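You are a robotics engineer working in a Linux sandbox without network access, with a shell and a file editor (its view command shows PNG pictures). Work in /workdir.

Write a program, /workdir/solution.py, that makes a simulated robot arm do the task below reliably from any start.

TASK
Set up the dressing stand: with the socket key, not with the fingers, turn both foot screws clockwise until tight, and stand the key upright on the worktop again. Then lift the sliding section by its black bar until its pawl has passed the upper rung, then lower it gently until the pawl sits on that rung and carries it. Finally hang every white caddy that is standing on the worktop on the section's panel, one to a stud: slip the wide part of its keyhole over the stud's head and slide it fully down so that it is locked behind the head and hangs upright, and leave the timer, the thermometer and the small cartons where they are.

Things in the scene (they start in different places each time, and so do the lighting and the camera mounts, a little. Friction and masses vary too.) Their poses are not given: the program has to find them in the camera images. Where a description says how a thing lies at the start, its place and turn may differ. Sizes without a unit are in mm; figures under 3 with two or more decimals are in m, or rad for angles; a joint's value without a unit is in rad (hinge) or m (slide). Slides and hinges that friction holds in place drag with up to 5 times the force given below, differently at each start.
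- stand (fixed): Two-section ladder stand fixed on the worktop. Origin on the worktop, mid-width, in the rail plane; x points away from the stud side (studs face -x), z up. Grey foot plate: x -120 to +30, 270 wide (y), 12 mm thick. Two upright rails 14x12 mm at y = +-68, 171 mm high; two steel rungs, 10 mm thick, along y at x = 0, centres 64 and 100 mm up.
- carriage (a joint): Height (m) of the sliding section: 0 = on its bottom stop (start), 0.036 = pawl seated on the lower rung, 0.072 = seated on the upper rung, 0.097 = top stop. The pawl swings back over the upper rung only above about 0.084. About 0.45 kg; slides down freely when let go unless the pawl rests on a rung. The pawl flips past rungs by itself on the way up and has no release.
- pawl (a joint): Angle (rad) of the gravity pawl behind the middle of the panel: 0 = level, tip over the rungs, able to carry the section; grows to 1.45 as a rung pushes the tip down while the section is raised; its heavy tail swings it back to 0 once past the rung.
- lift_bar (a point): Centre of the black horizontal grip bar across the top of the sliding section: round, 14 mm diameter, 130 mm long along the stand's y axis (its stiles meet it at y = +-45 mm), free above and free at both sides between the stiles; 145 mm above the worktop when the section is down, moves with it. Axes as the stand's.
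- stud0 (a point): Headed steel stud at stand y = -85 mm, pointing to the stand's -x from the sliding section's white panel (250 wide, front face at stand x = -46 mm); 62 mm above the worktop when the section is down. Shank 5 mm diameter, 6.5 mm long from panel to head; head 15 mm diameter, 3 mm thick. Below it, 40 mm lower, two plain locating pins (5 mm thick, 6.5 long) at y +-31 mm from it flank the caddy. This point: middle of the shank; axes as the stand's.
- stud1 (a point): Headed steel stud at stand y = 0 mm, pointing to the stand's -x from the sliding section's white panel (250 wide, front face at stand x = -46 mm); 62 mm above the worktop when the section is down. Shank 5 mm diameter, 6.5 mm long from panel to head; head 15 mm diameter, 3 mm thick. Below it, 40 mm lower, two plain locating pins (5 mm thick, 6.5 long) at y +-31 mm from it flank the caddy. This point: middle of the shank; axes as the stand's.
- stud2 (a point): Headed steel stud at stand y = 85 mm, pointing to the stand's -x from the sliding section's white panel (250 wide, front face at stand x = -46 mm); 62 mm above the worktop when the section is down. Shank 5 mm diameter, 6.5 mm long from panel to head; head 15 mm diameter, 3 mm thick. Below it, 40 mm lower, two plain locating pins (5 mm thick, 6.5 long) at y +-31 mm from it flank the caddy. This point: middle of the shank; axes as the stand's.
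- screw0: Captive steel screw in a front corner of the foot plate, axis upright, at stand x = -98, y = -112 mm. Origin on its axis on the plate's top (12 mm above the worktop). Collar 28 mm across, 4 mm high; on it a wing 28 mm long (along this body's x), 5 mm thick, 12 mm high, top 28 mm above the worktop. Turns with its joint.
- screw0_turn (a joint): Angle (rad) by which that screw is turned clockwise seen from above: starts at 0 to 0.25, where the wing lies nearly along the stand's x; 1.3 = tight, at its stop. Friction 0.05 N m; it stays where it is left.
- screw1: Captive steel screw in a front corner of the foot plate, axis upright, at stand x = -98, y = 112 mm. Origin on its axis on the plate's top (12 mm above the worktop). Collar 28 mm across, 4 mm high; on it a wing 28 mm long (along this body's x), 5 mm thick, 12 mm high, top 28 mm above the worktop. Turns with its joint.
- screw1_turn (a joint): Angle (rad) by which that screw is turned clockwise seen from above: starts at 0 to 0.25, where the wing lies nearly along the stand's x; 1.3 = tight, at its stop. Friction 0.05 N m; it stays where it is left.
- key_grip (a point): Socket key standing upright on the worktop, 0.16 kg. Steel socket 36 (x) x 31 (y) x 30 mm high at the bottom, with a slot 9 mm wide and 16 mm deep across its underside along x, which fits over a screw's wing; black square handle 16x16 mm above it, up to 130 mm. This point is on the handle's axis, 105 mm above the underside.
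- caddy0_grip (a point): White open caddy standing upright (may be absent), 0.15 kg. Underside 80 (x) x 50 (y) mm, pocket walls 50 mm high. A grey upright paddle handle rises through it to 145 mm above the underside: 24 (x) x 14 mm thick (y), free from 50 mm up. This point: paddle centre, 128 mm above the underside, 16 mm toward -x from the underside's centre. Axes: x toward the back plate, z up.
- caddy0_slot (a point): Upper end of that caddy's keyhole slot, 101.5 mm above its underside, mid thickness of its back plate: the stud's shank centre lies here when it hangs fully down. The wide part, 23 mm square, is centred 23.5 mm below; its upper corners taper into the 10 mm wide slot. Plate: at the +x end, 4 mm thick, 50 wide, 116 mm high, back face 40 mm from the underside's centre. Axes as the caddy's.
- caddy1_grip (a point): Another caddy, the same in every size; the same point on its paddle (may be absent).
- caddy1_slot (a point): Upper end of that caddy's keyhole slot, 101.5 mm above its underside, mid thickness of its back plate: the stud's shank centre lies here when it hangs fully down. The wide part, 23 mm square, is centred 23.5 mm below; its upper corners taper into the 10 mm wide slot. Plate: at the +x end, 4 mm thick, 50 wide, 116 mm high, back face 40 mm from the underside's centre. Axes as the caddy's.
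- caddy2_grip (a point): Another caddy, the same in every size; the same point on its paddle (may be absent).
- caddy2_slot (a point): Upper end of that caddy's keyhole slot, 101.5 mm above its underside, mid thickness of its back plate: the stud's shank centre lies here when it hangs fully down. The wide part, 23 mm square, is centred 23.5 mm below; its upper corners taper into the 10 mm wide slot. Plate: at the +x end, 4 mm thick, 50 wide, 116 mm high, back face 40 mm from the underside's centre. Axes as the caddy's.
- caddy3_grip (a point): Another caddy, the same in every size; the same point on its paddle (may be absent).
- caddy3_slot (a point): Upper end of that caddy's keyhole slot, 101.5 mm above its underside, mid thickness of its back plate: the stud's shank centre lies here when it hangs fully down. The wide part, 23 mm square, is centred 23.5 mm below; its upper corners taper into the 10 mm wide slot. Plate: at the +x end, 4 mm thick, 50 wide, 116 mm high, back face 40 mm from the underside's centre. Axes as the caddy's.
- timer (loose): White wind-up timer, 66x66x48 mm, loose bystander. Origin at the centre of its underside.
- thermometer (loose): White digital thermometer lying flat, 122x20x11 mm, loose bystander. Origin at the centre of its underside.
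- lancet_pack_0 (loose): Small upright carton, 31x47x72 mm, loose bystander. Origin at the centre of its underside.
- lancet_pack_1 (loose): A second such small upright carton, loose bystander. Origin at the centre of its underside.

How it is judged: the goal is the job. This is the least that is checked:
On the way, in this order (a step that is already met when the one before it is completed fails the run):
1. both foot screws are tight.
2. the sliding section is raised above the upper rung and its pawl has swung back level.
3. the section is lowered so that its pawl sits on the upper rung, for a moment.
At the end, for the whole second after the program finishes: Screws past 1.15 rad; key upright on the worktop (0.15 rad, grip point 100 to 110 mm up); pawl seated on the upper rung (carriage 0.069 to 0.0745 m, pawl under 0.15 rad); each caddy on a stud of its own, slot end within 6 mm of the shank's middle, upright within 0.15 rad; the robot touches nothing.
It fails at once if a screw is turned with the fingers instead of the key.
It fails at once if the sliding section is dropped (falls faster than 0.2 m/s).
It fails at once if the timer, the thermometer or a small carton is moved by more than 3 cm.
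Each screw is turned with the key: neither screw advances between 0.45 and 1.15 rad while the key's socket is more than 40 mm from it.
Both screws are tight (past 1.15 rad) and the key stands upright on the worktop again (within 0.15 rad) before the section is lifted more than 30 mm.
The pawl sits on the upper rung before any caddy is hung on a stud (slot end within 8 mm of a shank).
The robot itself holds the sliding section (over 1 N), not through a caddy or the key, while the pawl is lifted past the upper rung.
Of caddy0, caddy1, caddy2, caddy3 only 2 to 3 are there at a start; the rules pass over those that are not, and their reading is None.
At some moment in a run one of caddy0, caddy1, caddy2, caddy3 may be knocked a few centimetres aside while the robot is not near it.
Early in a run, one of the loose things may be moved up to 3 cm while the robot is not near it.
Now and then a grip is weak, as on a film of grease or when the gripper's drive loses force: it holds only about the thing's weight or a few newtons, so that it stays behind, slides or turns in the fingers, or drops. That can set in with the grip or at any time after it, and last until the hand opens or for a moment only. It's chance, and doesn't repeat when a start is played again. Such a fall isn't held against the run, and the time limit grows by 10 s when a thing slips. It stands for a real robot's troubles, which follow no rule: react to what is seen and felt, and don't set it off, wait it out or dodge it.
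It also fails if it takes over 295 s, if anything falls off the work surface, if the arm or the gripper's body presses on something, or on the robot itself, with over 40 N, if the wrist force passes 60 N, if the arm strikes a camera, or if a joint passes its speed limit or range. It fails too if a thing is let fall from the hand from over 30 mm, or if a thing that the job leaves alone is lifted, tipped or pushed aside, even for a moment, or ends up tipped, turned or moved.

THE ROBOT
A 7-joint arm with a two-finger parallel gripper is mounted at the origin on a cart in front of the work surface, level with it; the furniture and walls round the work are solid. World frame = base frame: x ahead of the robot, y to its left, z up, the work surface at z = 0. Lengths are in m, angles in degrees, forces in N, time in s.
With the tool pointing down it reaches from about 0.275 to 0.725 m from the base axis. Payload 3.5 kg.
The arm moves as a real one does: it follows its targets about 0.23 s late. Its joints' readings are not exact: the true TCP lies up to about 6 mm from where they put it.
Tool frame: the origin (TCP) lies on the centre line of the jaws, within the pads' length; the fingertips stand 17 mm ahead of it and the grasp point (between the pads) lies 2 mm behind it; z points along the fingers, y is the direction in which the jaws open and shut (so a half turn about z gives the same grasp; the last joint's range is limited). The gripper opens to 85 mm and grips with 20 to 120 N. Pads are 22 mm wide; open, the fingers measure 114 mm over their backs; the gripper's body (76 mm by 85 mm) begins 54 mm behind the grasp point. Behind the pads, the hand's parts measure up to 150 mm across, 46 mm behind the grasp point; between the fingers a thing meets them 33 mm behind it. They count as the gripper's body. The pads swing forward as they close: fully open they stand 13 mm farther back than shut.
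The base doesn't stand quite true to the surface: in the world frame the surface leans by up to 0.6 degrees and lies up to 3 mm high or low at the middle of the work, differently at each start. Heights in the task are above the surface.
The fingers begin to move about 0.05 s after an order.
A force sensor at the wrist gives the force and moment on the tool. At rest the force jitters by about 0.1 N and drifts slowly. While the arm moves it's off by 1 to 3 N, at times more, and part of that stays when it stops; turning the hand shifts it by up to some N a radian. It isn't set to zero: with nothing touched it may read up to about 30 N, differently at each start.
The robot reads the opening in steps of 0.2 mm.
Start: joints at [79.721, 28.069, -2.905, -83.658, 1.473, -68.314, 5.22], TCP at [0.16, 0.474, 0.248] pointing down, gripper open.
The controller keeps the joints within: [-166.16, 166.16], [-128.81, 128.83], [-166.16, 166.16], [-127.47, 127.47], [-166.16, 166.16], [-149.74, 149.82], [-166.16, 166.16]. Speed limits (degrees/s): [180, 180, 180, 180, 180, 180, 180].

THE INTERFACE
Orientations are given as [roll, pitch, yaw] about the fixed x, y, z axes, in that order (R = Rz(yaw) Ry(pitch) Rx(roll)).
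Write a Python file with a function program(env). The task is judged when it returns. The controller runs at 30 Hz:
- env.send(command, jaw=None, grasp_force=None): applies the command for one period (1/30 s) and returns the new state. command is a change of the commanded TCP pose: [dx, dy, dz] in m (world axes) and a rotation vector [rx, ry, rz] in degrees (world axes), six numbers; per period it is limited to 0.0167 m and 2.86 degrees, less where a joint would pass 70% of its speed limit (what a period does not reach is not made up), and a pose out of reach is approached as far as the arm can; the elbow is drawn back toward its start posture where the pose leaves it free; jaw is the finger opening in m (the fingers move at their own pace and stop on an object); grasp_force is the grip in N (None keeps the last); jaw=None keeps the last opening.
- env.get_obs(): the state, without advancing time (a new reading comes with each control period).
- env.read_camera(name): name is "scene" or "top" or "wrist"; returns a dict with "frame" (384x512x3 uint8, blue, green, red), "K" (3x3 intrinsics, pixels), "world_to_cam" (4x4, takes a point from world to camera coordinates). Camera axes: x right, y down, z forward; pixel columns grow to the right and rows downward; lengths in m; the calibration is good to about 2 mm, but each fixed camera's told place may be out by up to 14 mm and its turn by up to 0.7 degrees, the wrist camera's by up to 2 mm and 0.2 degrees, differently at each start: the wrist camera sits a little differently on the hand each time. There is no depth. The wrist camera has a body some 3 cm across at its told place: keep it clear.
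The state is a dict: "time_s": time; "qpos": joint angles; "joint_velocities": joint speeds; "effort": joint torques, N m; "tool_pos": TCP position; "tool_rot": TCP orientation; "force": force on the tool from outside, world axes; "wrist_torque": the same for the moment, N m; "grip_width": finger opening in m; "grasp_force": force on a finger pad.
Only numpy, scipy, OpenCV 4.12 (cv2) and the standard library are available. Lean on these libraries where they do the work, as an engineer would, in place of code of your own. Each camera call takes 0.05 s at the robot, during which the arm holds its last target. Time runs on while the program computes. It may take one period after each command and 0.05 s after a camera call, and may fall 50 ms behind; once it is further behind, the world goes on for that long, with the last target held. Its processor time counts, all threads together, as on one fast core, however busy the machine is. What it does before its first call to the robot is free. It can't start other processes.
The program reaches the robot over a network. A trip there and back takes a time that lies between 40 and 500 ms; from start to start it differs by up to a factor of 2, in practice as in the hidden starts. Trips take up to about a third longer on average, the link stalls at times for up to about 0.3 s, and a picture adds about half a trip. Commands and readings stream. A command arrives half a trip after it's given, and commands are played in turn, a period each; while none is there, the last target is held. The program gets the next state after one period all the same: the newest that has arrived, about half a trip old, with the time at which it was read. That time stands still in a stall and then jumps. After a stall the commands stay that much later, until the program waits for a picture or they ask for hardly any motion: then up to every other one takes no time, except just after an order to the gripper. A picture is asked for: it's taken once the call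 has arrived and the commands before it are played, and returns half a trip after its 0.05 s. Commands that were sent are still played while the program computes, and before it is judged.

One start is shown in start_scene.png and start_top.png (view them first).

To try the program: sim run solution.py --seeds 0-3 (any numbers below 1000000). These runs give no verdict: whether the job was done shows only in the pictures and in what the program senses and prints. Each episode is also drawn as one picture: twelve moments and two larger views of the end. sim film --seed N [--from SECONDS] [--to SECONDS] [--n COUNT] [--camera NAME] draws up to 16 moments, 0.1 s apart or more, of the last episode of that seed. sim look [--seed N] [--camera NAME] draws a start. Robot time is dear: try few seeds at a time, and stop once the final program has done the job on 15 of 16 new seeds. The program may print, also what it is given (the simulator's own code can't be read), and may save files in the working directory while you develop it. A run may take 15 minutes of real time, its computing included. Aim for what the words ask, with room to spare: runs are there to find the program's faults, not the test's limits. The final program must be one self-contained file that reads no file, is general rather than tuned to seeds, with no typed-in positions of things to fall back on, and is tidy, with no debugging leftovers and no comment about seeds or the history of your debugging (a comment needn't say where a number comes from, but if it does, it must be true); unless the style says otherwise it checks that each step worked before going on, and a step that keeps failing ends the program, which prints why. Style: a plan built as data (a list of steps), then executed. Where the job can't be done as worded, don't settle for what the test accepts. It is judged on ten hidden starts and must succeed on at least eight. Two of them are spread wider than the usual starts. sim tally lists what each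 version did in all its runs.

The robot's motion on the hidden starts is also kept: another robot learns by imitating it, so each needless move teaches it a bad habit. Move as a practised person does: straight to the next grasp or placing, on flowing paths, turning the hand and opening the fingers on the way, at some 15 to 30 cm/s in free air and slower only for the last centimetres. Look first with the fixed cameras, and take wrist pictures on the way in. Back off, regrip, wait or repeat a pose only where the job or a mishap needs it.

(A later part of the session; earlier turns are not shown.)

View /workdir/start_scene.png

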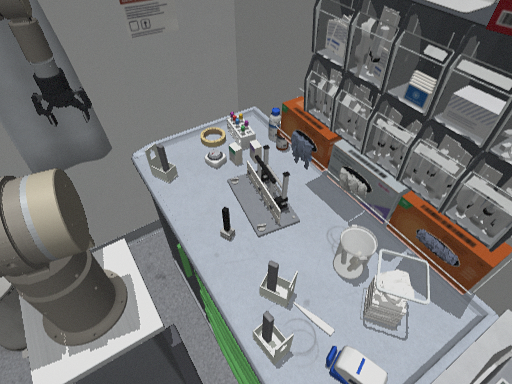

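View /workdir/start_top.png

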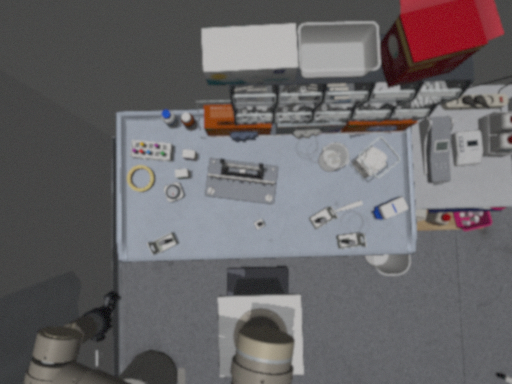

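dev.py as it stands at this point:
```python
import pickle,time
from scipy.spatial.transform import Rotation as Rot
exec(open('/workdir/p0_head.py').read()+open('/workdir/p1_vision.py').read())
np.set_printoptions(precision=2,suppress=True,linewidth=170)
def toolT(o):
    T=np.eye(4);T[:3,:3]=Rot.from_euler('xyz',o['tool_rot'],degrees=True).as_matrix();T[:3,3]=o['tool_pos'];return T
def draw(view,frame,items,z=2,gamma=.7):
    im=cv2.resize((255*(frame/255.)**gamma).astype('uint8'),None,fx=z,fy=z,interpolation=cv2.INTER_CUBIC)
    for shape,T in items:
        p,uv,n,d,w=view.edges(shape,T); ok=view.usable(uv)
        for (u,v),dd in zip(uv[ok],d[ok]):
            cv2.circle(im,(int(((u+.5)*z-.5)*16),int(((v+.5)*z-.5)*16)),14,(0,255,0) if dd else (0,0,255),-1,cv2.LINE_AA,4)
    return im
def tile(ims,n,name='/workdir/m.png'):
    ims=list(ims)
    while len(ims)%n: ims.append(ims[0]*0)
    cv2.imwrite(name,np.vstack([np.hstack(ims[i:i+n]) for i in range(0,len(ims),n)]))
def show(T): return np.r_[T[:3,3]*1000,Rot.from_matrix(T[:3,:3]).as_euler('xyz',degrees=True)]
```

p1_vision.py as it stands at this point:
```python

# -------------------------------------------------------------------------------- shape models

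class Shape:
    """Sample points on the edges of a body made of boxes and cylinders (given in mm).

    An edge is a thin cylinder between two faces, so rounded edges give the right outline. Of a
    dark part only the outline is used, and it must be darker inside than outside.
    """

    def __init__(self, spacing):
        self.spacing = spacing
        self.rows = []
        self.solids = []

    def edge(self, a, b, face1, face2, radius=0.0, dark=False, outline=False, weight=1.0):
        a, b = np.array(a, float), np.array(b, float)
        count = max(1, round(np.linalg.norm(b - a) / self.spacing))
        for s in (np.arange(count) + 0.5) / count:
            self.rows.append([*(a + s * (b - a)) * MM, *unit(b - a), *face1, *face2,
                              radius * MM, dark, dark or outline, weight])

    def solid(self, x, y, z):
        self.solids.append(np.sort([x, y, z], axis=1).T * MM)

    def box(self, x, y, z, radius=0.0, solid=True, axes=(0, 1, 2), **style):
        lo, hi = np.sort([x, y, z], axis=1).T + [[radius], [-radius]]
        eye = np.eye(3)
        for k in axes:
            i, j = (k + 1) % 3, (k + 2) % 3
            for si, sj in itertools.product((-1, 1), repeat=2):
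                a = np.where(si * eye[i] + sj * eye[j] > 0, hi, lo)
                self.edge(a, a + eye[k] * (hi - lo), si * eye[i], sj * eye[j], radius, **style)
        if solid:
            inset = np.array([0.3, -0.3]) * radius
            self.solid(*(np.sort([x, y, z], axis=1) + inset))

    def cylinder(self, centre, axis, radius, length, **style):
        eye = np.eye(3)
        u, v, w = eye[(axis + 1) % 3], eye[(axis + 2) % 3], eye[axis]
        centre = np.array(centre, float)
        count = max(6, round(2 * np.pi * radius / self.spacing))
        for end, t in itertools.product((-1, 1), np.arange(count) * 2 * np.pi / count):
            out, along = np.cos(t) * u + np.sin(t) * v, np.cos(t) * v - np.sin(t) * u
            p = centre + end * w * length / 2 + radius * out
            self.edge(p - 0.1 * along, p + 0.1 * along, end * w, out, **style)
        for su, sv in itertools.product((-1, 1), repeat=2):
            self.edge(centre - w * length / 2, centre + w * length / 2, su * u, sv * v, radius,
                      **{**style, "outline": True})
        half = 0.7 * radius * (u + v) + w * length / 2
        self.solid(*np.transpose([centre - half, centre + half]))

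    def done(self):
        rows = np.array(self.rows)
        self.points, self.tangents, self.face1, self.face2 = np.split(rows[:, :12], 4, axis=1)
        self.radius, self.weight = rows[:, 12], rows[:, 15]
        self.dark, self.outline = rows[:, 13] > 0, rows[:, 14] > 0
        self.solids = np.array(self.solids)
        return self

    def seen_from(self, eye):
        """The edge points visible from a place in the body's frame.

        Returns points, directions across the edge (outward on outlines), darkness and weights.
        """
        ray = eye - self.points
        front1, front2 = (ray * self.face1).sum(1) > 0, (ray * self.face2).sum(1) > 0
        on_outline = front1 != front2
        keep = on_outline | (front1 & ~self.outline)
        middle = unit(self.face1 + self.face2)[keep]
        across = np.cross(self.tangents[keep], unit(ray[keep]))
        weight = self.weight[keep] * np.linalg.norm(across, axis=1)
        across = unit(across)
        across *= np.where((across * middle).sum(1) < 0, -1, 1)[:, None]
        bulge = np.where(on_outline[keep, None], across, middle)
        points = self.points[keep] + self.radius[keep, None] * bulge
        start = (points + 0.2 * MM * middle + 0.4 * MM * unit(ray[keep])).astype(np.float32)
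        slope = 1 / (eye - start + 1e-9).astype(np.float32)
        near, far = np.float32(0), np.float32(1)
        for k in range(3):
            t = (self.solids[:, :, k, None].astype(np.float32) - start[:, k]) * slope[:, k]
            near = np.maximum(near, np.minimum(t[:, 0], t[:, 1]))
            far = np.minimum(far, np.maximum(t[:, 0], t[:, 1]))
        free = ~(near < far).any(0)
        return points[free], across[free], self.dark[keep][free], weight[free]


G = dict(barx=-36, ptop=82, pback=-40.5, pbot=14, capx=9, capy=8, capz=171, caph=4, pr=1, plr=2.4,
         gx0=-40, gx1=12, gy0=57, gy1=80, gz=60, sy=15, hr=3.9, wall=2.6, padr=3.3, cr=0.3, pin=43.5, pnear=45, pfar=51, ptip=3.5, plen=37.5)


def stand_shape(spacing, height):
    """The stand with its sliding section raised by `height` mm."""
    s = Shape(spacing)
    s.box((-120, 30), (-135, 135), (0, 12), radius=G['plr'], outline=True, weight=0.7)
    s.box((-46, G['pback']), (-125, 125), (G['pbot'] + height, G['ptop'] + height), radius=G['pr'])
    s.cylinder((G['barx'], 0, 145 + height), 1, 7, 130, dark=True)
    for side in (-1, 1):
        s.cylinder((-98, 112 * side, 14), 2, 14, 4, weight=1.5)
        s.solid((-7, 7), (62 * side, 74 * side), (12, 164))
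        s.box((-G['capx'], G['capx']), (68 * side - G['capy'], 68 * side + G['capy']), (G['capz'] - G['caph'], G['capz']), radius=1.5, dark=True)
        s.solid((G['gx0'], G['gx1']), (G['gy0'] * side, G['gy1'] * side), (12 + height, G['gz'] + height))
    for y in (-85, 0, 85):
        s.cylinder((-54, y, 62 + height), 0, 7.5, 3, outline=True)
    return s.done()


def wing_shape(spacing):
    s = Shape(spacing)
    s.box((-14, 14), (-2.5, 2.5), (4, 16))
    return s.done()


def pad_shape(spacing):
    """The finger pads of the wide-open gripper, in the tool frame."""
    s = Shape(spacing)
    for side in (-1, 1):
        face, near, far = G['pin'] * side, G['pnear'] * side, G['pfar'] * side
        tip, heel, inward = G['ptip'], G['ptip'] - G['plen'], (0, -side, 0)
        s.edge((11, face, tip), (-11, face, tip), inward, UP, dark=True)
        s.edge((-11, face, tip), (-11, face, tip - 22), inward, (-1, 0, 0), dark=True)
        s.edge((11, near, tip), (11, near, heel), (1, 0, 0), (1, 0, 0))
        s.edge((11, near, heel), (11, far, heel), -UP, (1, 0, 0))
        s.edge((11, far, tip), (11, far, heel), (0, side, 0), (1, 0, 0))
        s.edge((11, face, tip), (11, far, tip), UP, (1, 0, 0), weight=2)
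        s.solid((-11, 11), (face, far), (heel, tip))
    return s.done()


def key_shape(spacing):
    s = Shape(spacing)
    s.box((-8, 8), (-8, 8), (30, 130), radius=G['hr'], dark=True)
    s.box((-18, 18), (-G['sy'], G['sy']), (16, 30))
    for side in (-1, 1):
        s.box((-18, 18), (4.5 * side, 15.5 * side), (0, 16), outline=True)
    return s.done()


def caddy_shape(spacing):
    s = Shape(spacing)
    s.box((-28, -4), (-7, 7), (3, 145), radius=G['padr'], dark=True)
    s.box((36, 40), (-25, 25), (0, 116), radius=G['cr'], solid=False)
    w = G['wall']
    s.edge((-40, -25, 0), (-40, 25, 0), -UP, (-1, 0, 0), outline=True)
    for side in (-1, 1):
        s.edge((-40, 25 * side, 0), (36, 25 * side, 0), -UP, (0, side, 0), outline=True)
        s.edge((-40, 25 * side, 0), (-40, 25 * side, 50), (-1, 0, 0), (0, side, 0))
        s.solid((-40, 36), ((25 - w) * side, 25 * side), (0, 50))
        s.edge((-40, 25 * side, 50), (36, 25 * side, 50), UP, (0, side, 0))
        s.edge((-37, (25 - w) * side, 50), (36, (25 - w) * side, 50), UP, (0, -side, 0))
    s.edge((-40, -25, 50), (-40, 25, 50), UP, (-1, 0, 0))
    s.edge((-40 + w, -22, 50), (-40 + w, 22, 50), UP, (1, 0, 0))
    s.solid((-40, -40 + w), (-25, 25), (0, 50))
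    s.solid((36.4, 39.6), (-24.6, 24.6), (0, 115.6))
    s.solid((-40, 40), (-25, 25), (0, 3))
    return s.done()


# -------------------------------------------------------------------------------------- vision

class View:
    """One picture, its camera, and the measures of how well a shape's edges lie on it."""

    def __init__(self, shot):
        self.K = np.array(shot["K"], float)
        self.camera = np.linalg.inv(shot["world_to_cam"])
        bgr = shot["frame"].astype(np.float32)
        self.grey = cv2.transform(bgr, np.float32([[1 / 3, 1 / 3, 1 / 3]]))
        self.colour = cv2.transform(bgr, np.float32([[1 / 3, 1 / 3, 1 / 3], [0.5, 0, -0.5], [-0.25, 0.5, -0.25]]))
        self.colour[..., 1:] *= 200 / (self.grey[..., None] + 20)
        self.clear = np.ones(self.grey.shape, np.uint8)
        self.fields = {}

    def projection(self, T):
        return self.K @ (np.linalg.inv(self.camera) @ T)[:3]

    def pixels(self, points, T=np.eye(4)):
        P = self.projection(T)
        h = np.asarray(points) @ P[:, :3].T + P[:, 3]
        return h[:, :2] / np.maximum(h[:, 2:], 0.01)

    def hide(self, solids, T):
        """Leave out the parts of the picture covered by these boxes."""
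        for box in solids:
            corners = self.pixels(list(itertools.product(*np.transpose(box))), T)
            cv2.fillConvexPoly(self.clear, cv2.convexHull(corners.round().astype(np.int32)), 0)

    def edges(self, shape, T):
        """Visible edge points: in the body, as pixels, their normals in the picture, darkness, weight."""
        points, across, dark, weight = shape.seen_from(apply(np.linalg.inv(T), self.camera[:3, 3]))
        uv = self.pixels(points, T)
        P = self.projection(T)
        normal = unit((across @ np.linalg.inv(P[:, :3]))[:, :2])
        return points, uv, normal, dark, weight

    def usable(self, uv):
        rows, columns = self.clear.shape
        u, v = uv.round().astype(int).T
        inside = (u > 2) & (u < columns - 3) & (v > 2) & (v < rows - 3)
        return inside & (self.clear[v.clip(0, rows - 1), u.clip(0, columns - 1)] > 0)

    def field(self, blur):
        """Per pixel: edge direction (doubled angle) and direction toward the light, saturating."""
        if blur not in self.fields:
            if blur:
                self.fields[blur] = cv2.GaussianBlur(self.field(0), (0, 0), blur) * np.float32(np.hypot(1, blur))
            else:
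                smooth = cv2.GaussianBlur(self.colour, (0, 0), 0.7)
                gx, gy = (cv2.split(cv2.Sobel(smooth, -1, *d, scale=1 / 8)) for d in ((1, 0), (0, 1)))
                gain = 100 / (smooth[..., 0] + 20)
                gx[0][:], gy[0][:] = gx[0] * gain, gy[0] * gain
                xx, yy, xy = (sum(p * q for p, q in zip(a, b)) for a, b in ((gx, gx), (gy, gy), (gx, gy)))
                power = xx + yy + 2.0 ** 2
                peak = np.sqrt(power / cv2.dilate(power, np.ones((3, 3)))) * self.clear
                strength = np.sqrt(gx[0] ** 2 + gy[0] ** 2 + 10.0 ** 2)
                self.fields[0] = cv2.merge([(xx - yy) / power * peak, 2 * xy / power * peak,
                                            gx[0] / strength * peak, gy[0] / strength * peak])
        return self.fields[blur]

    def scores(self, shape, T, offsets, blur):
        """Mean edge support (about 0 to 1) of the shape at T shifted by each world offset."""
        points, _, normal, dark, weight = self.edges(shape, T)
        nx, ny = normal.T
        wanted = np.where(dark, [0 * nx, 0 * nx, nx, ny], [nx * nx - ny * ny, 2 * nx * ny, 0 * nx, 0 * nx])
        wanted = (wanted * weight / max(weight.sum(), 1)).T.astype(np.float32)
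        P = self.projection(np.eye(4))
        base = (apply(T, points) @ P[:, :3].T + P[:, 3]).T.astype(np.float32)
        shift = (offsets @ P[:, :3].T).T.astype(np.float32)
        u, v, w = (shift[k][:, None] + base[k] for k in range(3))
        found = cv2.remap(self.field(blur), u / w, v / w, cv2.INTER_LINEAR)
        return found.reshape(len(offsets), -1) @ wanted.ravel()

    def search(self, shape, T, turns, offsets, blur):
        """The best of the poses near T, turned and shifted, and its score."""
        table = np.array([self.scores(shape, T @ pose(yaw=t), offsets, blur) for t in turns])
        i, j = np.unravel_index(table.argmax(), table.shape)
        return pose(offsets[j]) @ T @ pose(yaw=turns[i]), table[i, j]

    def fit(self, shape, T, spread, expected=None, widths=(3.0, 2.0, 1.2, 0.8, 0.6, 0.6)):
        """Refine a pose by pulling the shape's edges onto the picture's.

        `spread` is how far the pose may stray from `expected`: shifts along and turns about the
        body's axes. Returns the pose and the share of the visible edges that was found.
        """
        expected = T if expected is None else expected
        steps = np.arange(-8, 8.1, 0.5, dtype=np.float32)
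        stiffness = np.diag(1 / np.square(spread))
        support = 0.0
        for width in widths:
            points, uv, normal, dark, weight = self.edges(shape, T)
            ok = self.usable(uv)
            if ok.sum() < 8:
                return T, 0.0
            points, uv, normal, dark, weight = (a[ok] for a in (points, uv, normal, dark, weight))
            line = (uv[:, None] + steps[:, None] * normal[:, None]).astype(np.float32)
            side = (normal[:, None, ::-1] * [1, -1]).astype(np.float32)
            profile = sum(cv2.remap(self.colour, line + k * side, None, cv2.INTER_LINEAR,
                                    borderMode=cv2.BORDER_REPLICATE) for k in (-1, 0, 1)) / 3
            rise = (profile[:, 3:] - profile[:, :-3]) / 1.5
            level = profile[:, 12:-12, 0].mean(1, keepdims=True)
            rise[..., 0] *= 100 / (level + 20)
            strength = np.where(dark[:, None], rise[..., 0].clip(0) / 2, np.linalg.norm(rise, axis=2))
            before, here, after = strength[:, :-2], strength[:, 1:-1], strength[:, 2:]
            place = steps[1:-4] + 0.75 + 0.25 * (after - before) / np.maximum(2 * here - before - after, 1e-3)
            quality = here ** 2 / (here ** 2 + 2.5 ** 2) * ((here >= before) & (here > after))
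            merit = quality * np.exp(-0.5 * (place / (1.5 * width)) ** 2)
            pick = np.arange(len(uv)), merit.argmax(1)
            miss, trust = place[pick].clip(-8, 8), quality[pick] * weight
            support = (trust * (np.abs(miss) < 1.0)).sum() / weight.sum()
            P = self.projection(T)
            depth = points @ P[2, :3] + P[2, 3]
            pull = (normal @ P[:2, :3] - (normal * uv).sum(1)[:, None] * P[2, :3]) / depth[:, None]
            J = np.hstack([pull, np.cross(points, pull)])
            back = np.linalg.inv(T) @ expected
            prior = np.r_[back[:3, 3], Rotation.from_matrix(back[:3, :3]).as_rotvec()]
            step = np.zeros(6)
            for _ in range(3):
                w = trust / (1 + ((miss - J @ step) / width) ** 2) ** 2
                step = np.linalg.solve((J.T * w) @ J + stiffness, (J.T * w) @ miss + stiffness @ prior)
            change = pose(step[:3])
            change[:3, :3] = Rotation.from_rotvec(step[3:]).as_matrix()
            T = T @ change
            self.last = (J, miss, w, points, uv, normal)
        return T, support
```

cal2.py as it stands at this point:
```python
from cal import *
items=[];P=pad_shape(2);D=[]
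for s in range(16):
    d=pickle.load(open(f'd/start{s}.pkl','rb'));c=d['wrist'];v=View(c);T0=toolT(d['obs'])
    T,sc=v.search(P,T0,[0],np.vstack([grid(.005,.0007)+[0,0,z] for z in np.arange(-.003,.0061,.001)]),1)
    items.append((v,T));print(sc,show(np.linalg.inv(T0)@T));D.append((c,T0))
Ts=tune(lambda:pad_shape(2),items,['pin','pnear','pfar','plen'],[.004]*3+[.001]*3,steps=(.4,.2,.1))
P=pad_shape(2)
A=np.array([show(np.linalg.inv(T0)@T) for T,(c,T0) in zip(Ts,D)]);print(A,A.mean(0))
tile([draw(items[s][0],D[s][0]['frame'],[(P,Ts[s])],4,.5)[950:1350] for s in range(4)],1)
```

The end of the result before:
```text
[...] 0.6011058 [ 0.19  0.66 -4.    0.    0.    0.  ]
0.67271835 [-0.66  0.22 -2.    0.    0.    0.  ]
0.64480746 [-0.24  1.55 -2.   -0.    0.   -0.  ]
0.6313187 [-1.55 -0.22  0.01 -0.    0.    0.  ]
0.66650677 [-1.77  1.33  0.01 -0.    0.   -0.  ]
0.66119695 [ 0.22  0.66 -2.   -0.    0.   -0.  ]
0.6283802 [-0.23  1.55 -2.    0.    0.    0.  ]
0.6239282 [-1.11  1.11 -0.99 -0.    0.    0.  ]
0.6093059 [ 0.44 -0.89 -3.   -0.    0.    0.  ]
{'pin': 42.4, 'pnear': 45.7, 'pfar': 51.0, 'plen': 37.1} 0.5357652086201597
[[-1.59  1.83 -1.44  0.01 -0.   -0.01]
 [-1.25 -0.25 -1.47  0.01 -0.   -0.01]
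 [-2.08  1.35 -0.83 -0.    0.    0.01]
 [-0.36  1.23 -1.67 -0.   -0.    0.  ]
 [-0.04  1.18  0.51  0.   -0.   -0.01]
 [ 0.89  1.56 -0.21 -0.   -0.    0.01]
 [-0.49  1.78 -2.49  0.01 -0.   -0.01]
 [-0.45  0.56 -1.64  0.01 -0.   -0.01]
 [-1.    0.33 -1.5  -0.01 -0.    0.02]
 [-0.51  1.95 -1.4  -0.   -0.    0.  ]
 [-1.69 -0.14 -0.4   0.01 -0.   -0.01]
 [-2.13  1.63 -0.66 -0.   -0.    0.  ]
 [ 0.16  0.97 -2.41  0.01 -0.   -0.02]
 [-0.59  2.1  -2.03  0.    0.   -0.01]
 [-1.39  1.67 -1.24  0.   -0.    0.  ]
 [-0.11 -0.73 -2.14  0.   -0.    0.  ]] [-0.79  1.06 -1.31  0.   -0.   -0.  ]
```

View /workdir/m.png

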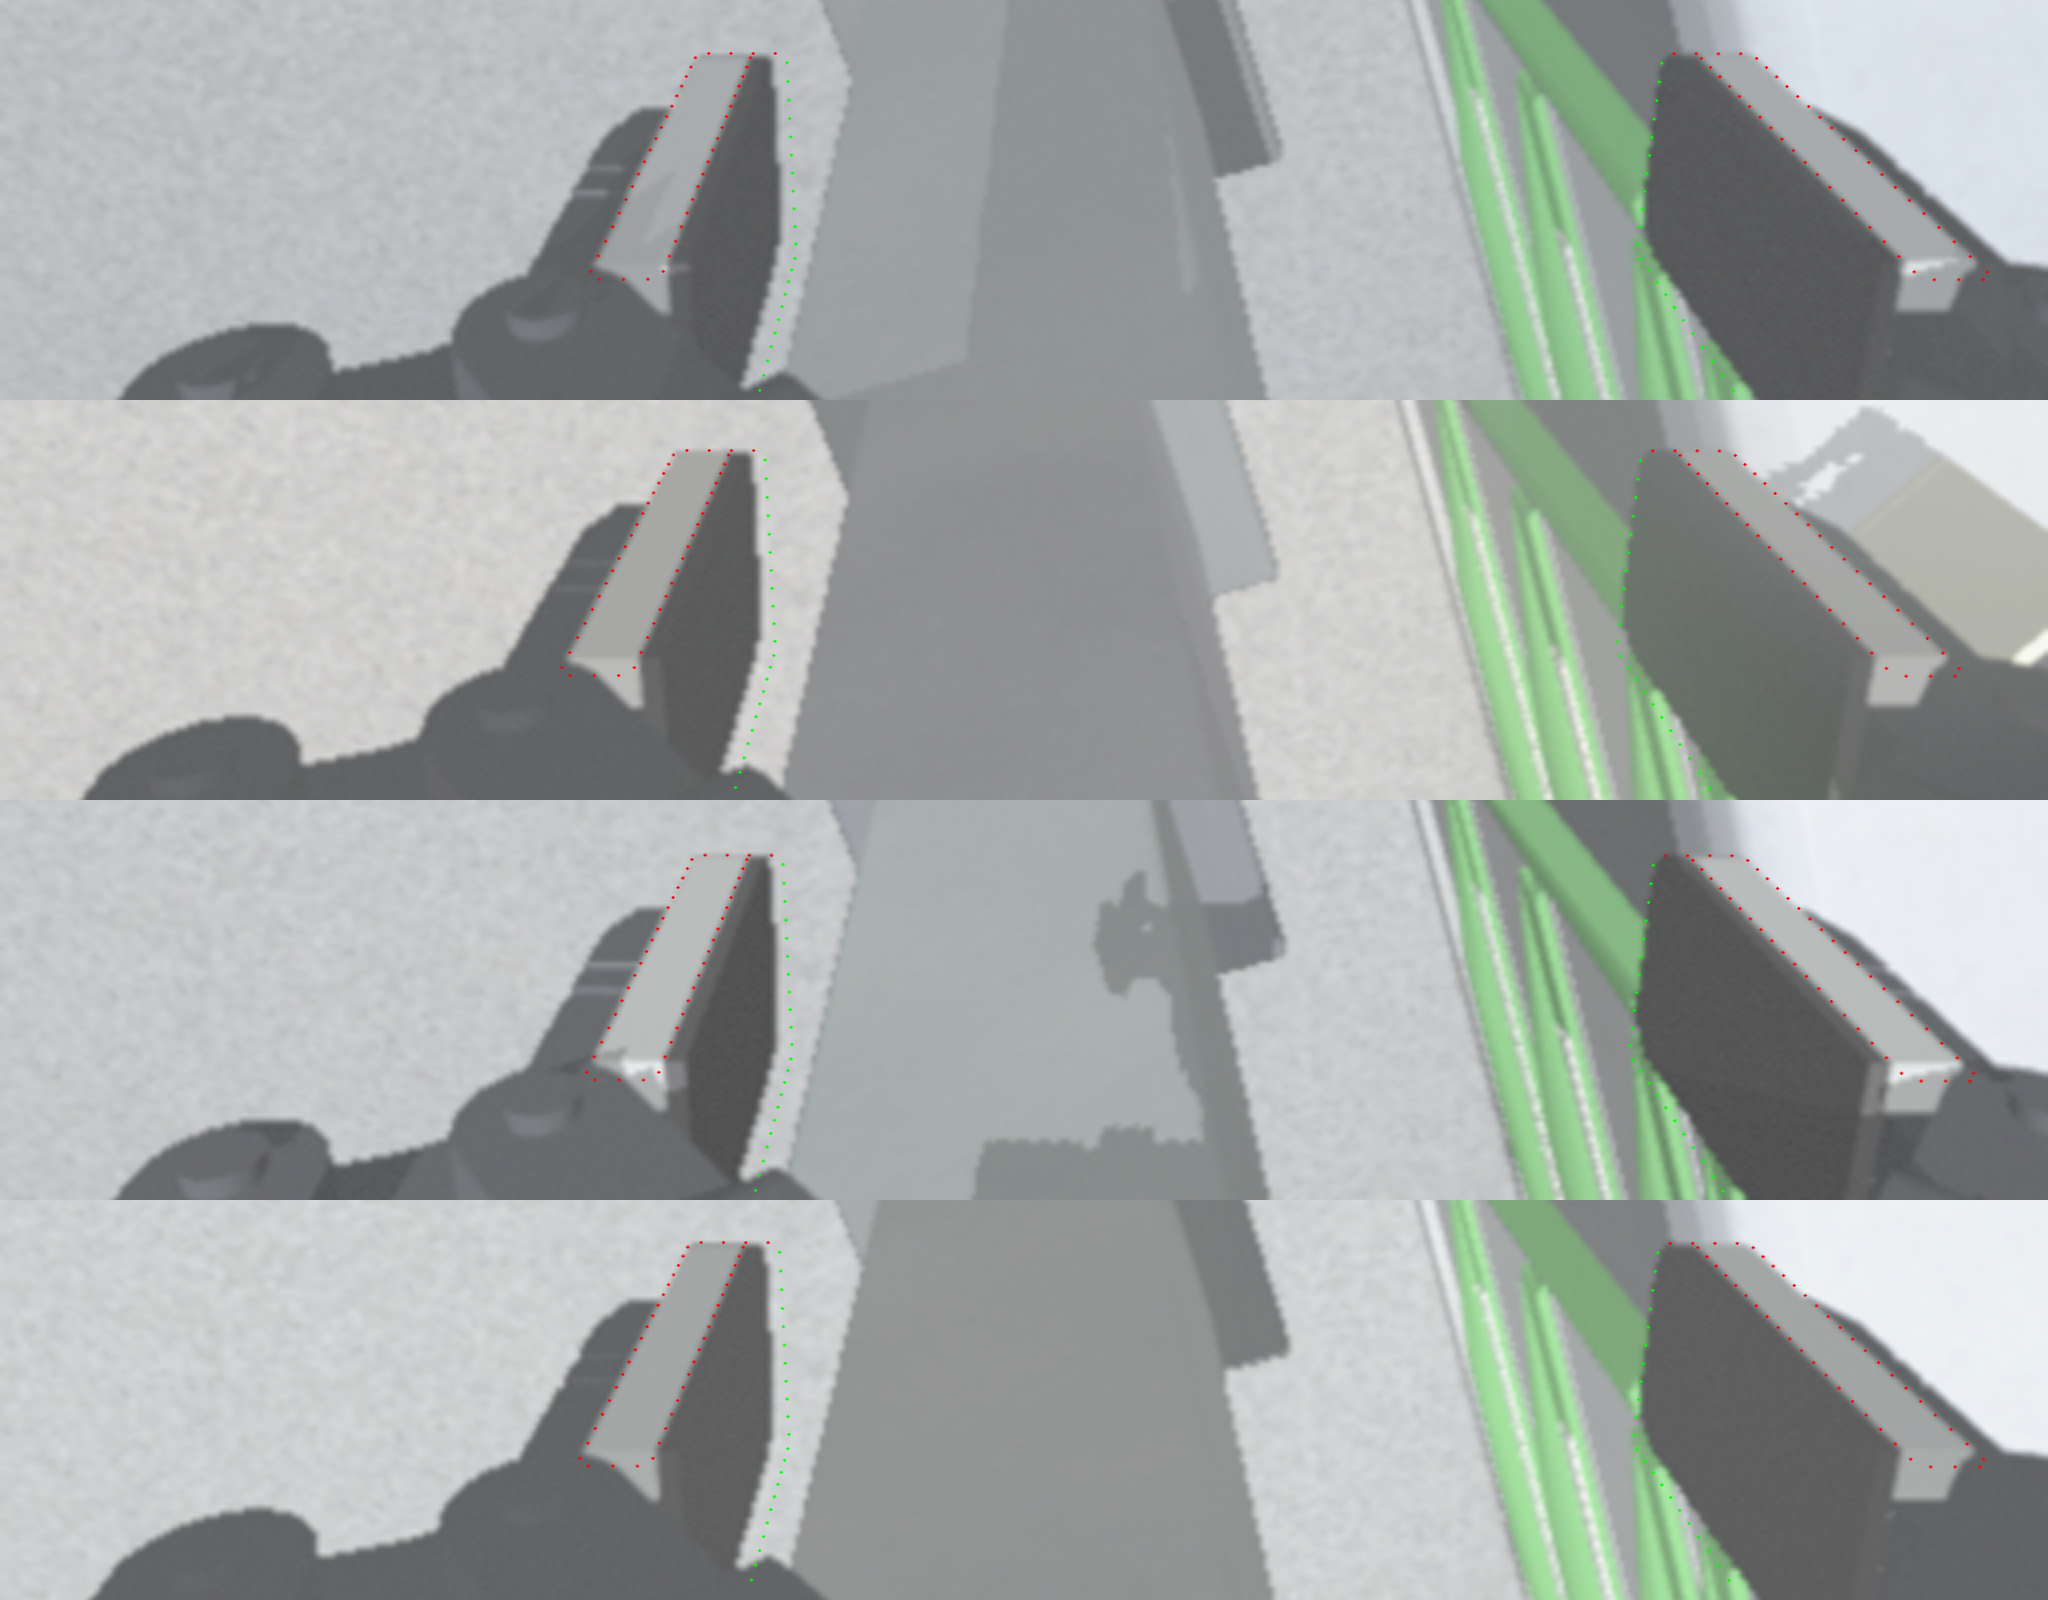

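```bash
cd /workdir; python3 - <<'E'
s=open('p1_vision.py').read()
a=s.index("        s.edge((11, face, tip), (-11"); b=s.index("    return s.done()",a)
blk=s[a:b].replace("(-11,","(back,").replace("(11,","(front,").replace("(back, 11)","(back, front)")
s=s[:a]+"        front, back = G['xf'], G['xb']\n"+blk+s[b:]
s=s.replace("pin=43.5, pnear=45, pfar=51, ptip=3.5, plen=37.5","pin=42.66, pnear=44.4, pfar=49.7, ptip=0, plen=35, xf=11.5, xb=-10")
open('p1_vision.py','w').write(s)
s=open('cal2.py').read()
s=s.replace("'pin',","'xb',").replace(";print(sc,show(np.linalg.inv(T0)@T))","")
open('cal2.py','w').write(s)
E
python3 cal2.py | cut -c1-110
```

View /workdir/m.png

```text
[ 158.9   470.4   247.12 -179.92    0.39   71.47] 0.76
[ 157.64  474.28  248.92 -179.89    0.02   71.48] 0.75
[ 158.31  470.07  246.23 -179.94    0.38   71.45] 0.79
[ 158.83  471.68  247.35 -179.94    0.38   71.44] 0.76
[ 158.73  472.01  245.16 -179.93    0.39   71.47] 0.78
[ 160.06  475.69  247.66 -179.91    0.02   71.44] 0.81
[ 159.74  474.37  250.08 -179.88    0.02   71.49] 0.8
[ 158.6   473.94  245.   -179.96    0.47   71.46] 0.69
[ 158.29  474.3   248.92 -179.91    0.02   71.45] 0.79
[ 159.75  473.51  245.21 -179.96    0.46   71.46] 0.78
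[ 157.46  473.07  243.5  -179.96    0.47   71.48] 0.73
[ 158.58  469.89  246.01 -179.94    0.39   71.44] 0.78
[ 159.35  475.16  249.82 -179.9     0.03   71.46] 0.81
[ 159.42  471.23  247.62 -179.93    0.39   71.46] 0.75
[ 159.33  472.75  245.   -179.96    0.47   71.45] 0.8
[ 157.65  475.45  249.73 -179.9     0.02   71.46] 0.78
{'xb': -8.9, 'pnear': 44.6, 'pfar': 49.8, 'plen': 34.0} 0.6255720144727902
[[-0.59  1.37 -1.07  0.01 -0.   -0.01]
 [-0.27 -0.64 -0.92  0.01 -0.   -0.01]
 [-1.09  0.89 -0.17 -0.    0.    0.  ]
 [ 0.61  0.79 -1.3  -0.    0.    0.  ]
 [ 0.91  0.75  0.88  0.01 -0.   -0.01]
 [ 1.83  1.13  0.34 -0.01 -0.    0.02]
 [ 0.48  1.31 -2.09  0.01 -0.   -0.02]
 [ 0.51  0.15 -0.92  0.   -0.   -0.  ]
 [-0.05 -0.09 -0.91 -0.01 -0.    0.02]
 [ 0.46  1.49 -1.07 -0.    0.01  0.01]
 [-0.68 -0.53  0.61  0.   -0.   -0.  ]
 [-1.15  1.19  0.05 -0.01 -0.    0.01]
 [ 1.12  0.55 -1.81  0.01 -0.   -0.01]
 [ 0.36  1.65 -1.58 -0.    0.   -0.  ]
 [-0.39  1.22 -0.86 -0.    0.    0.  ]
 [ 0.84 -1.11 -1.72  0.   -0.    0.  ]] [ 0.18  0.63 -0.78  0.   -0.   -0.  ]
```

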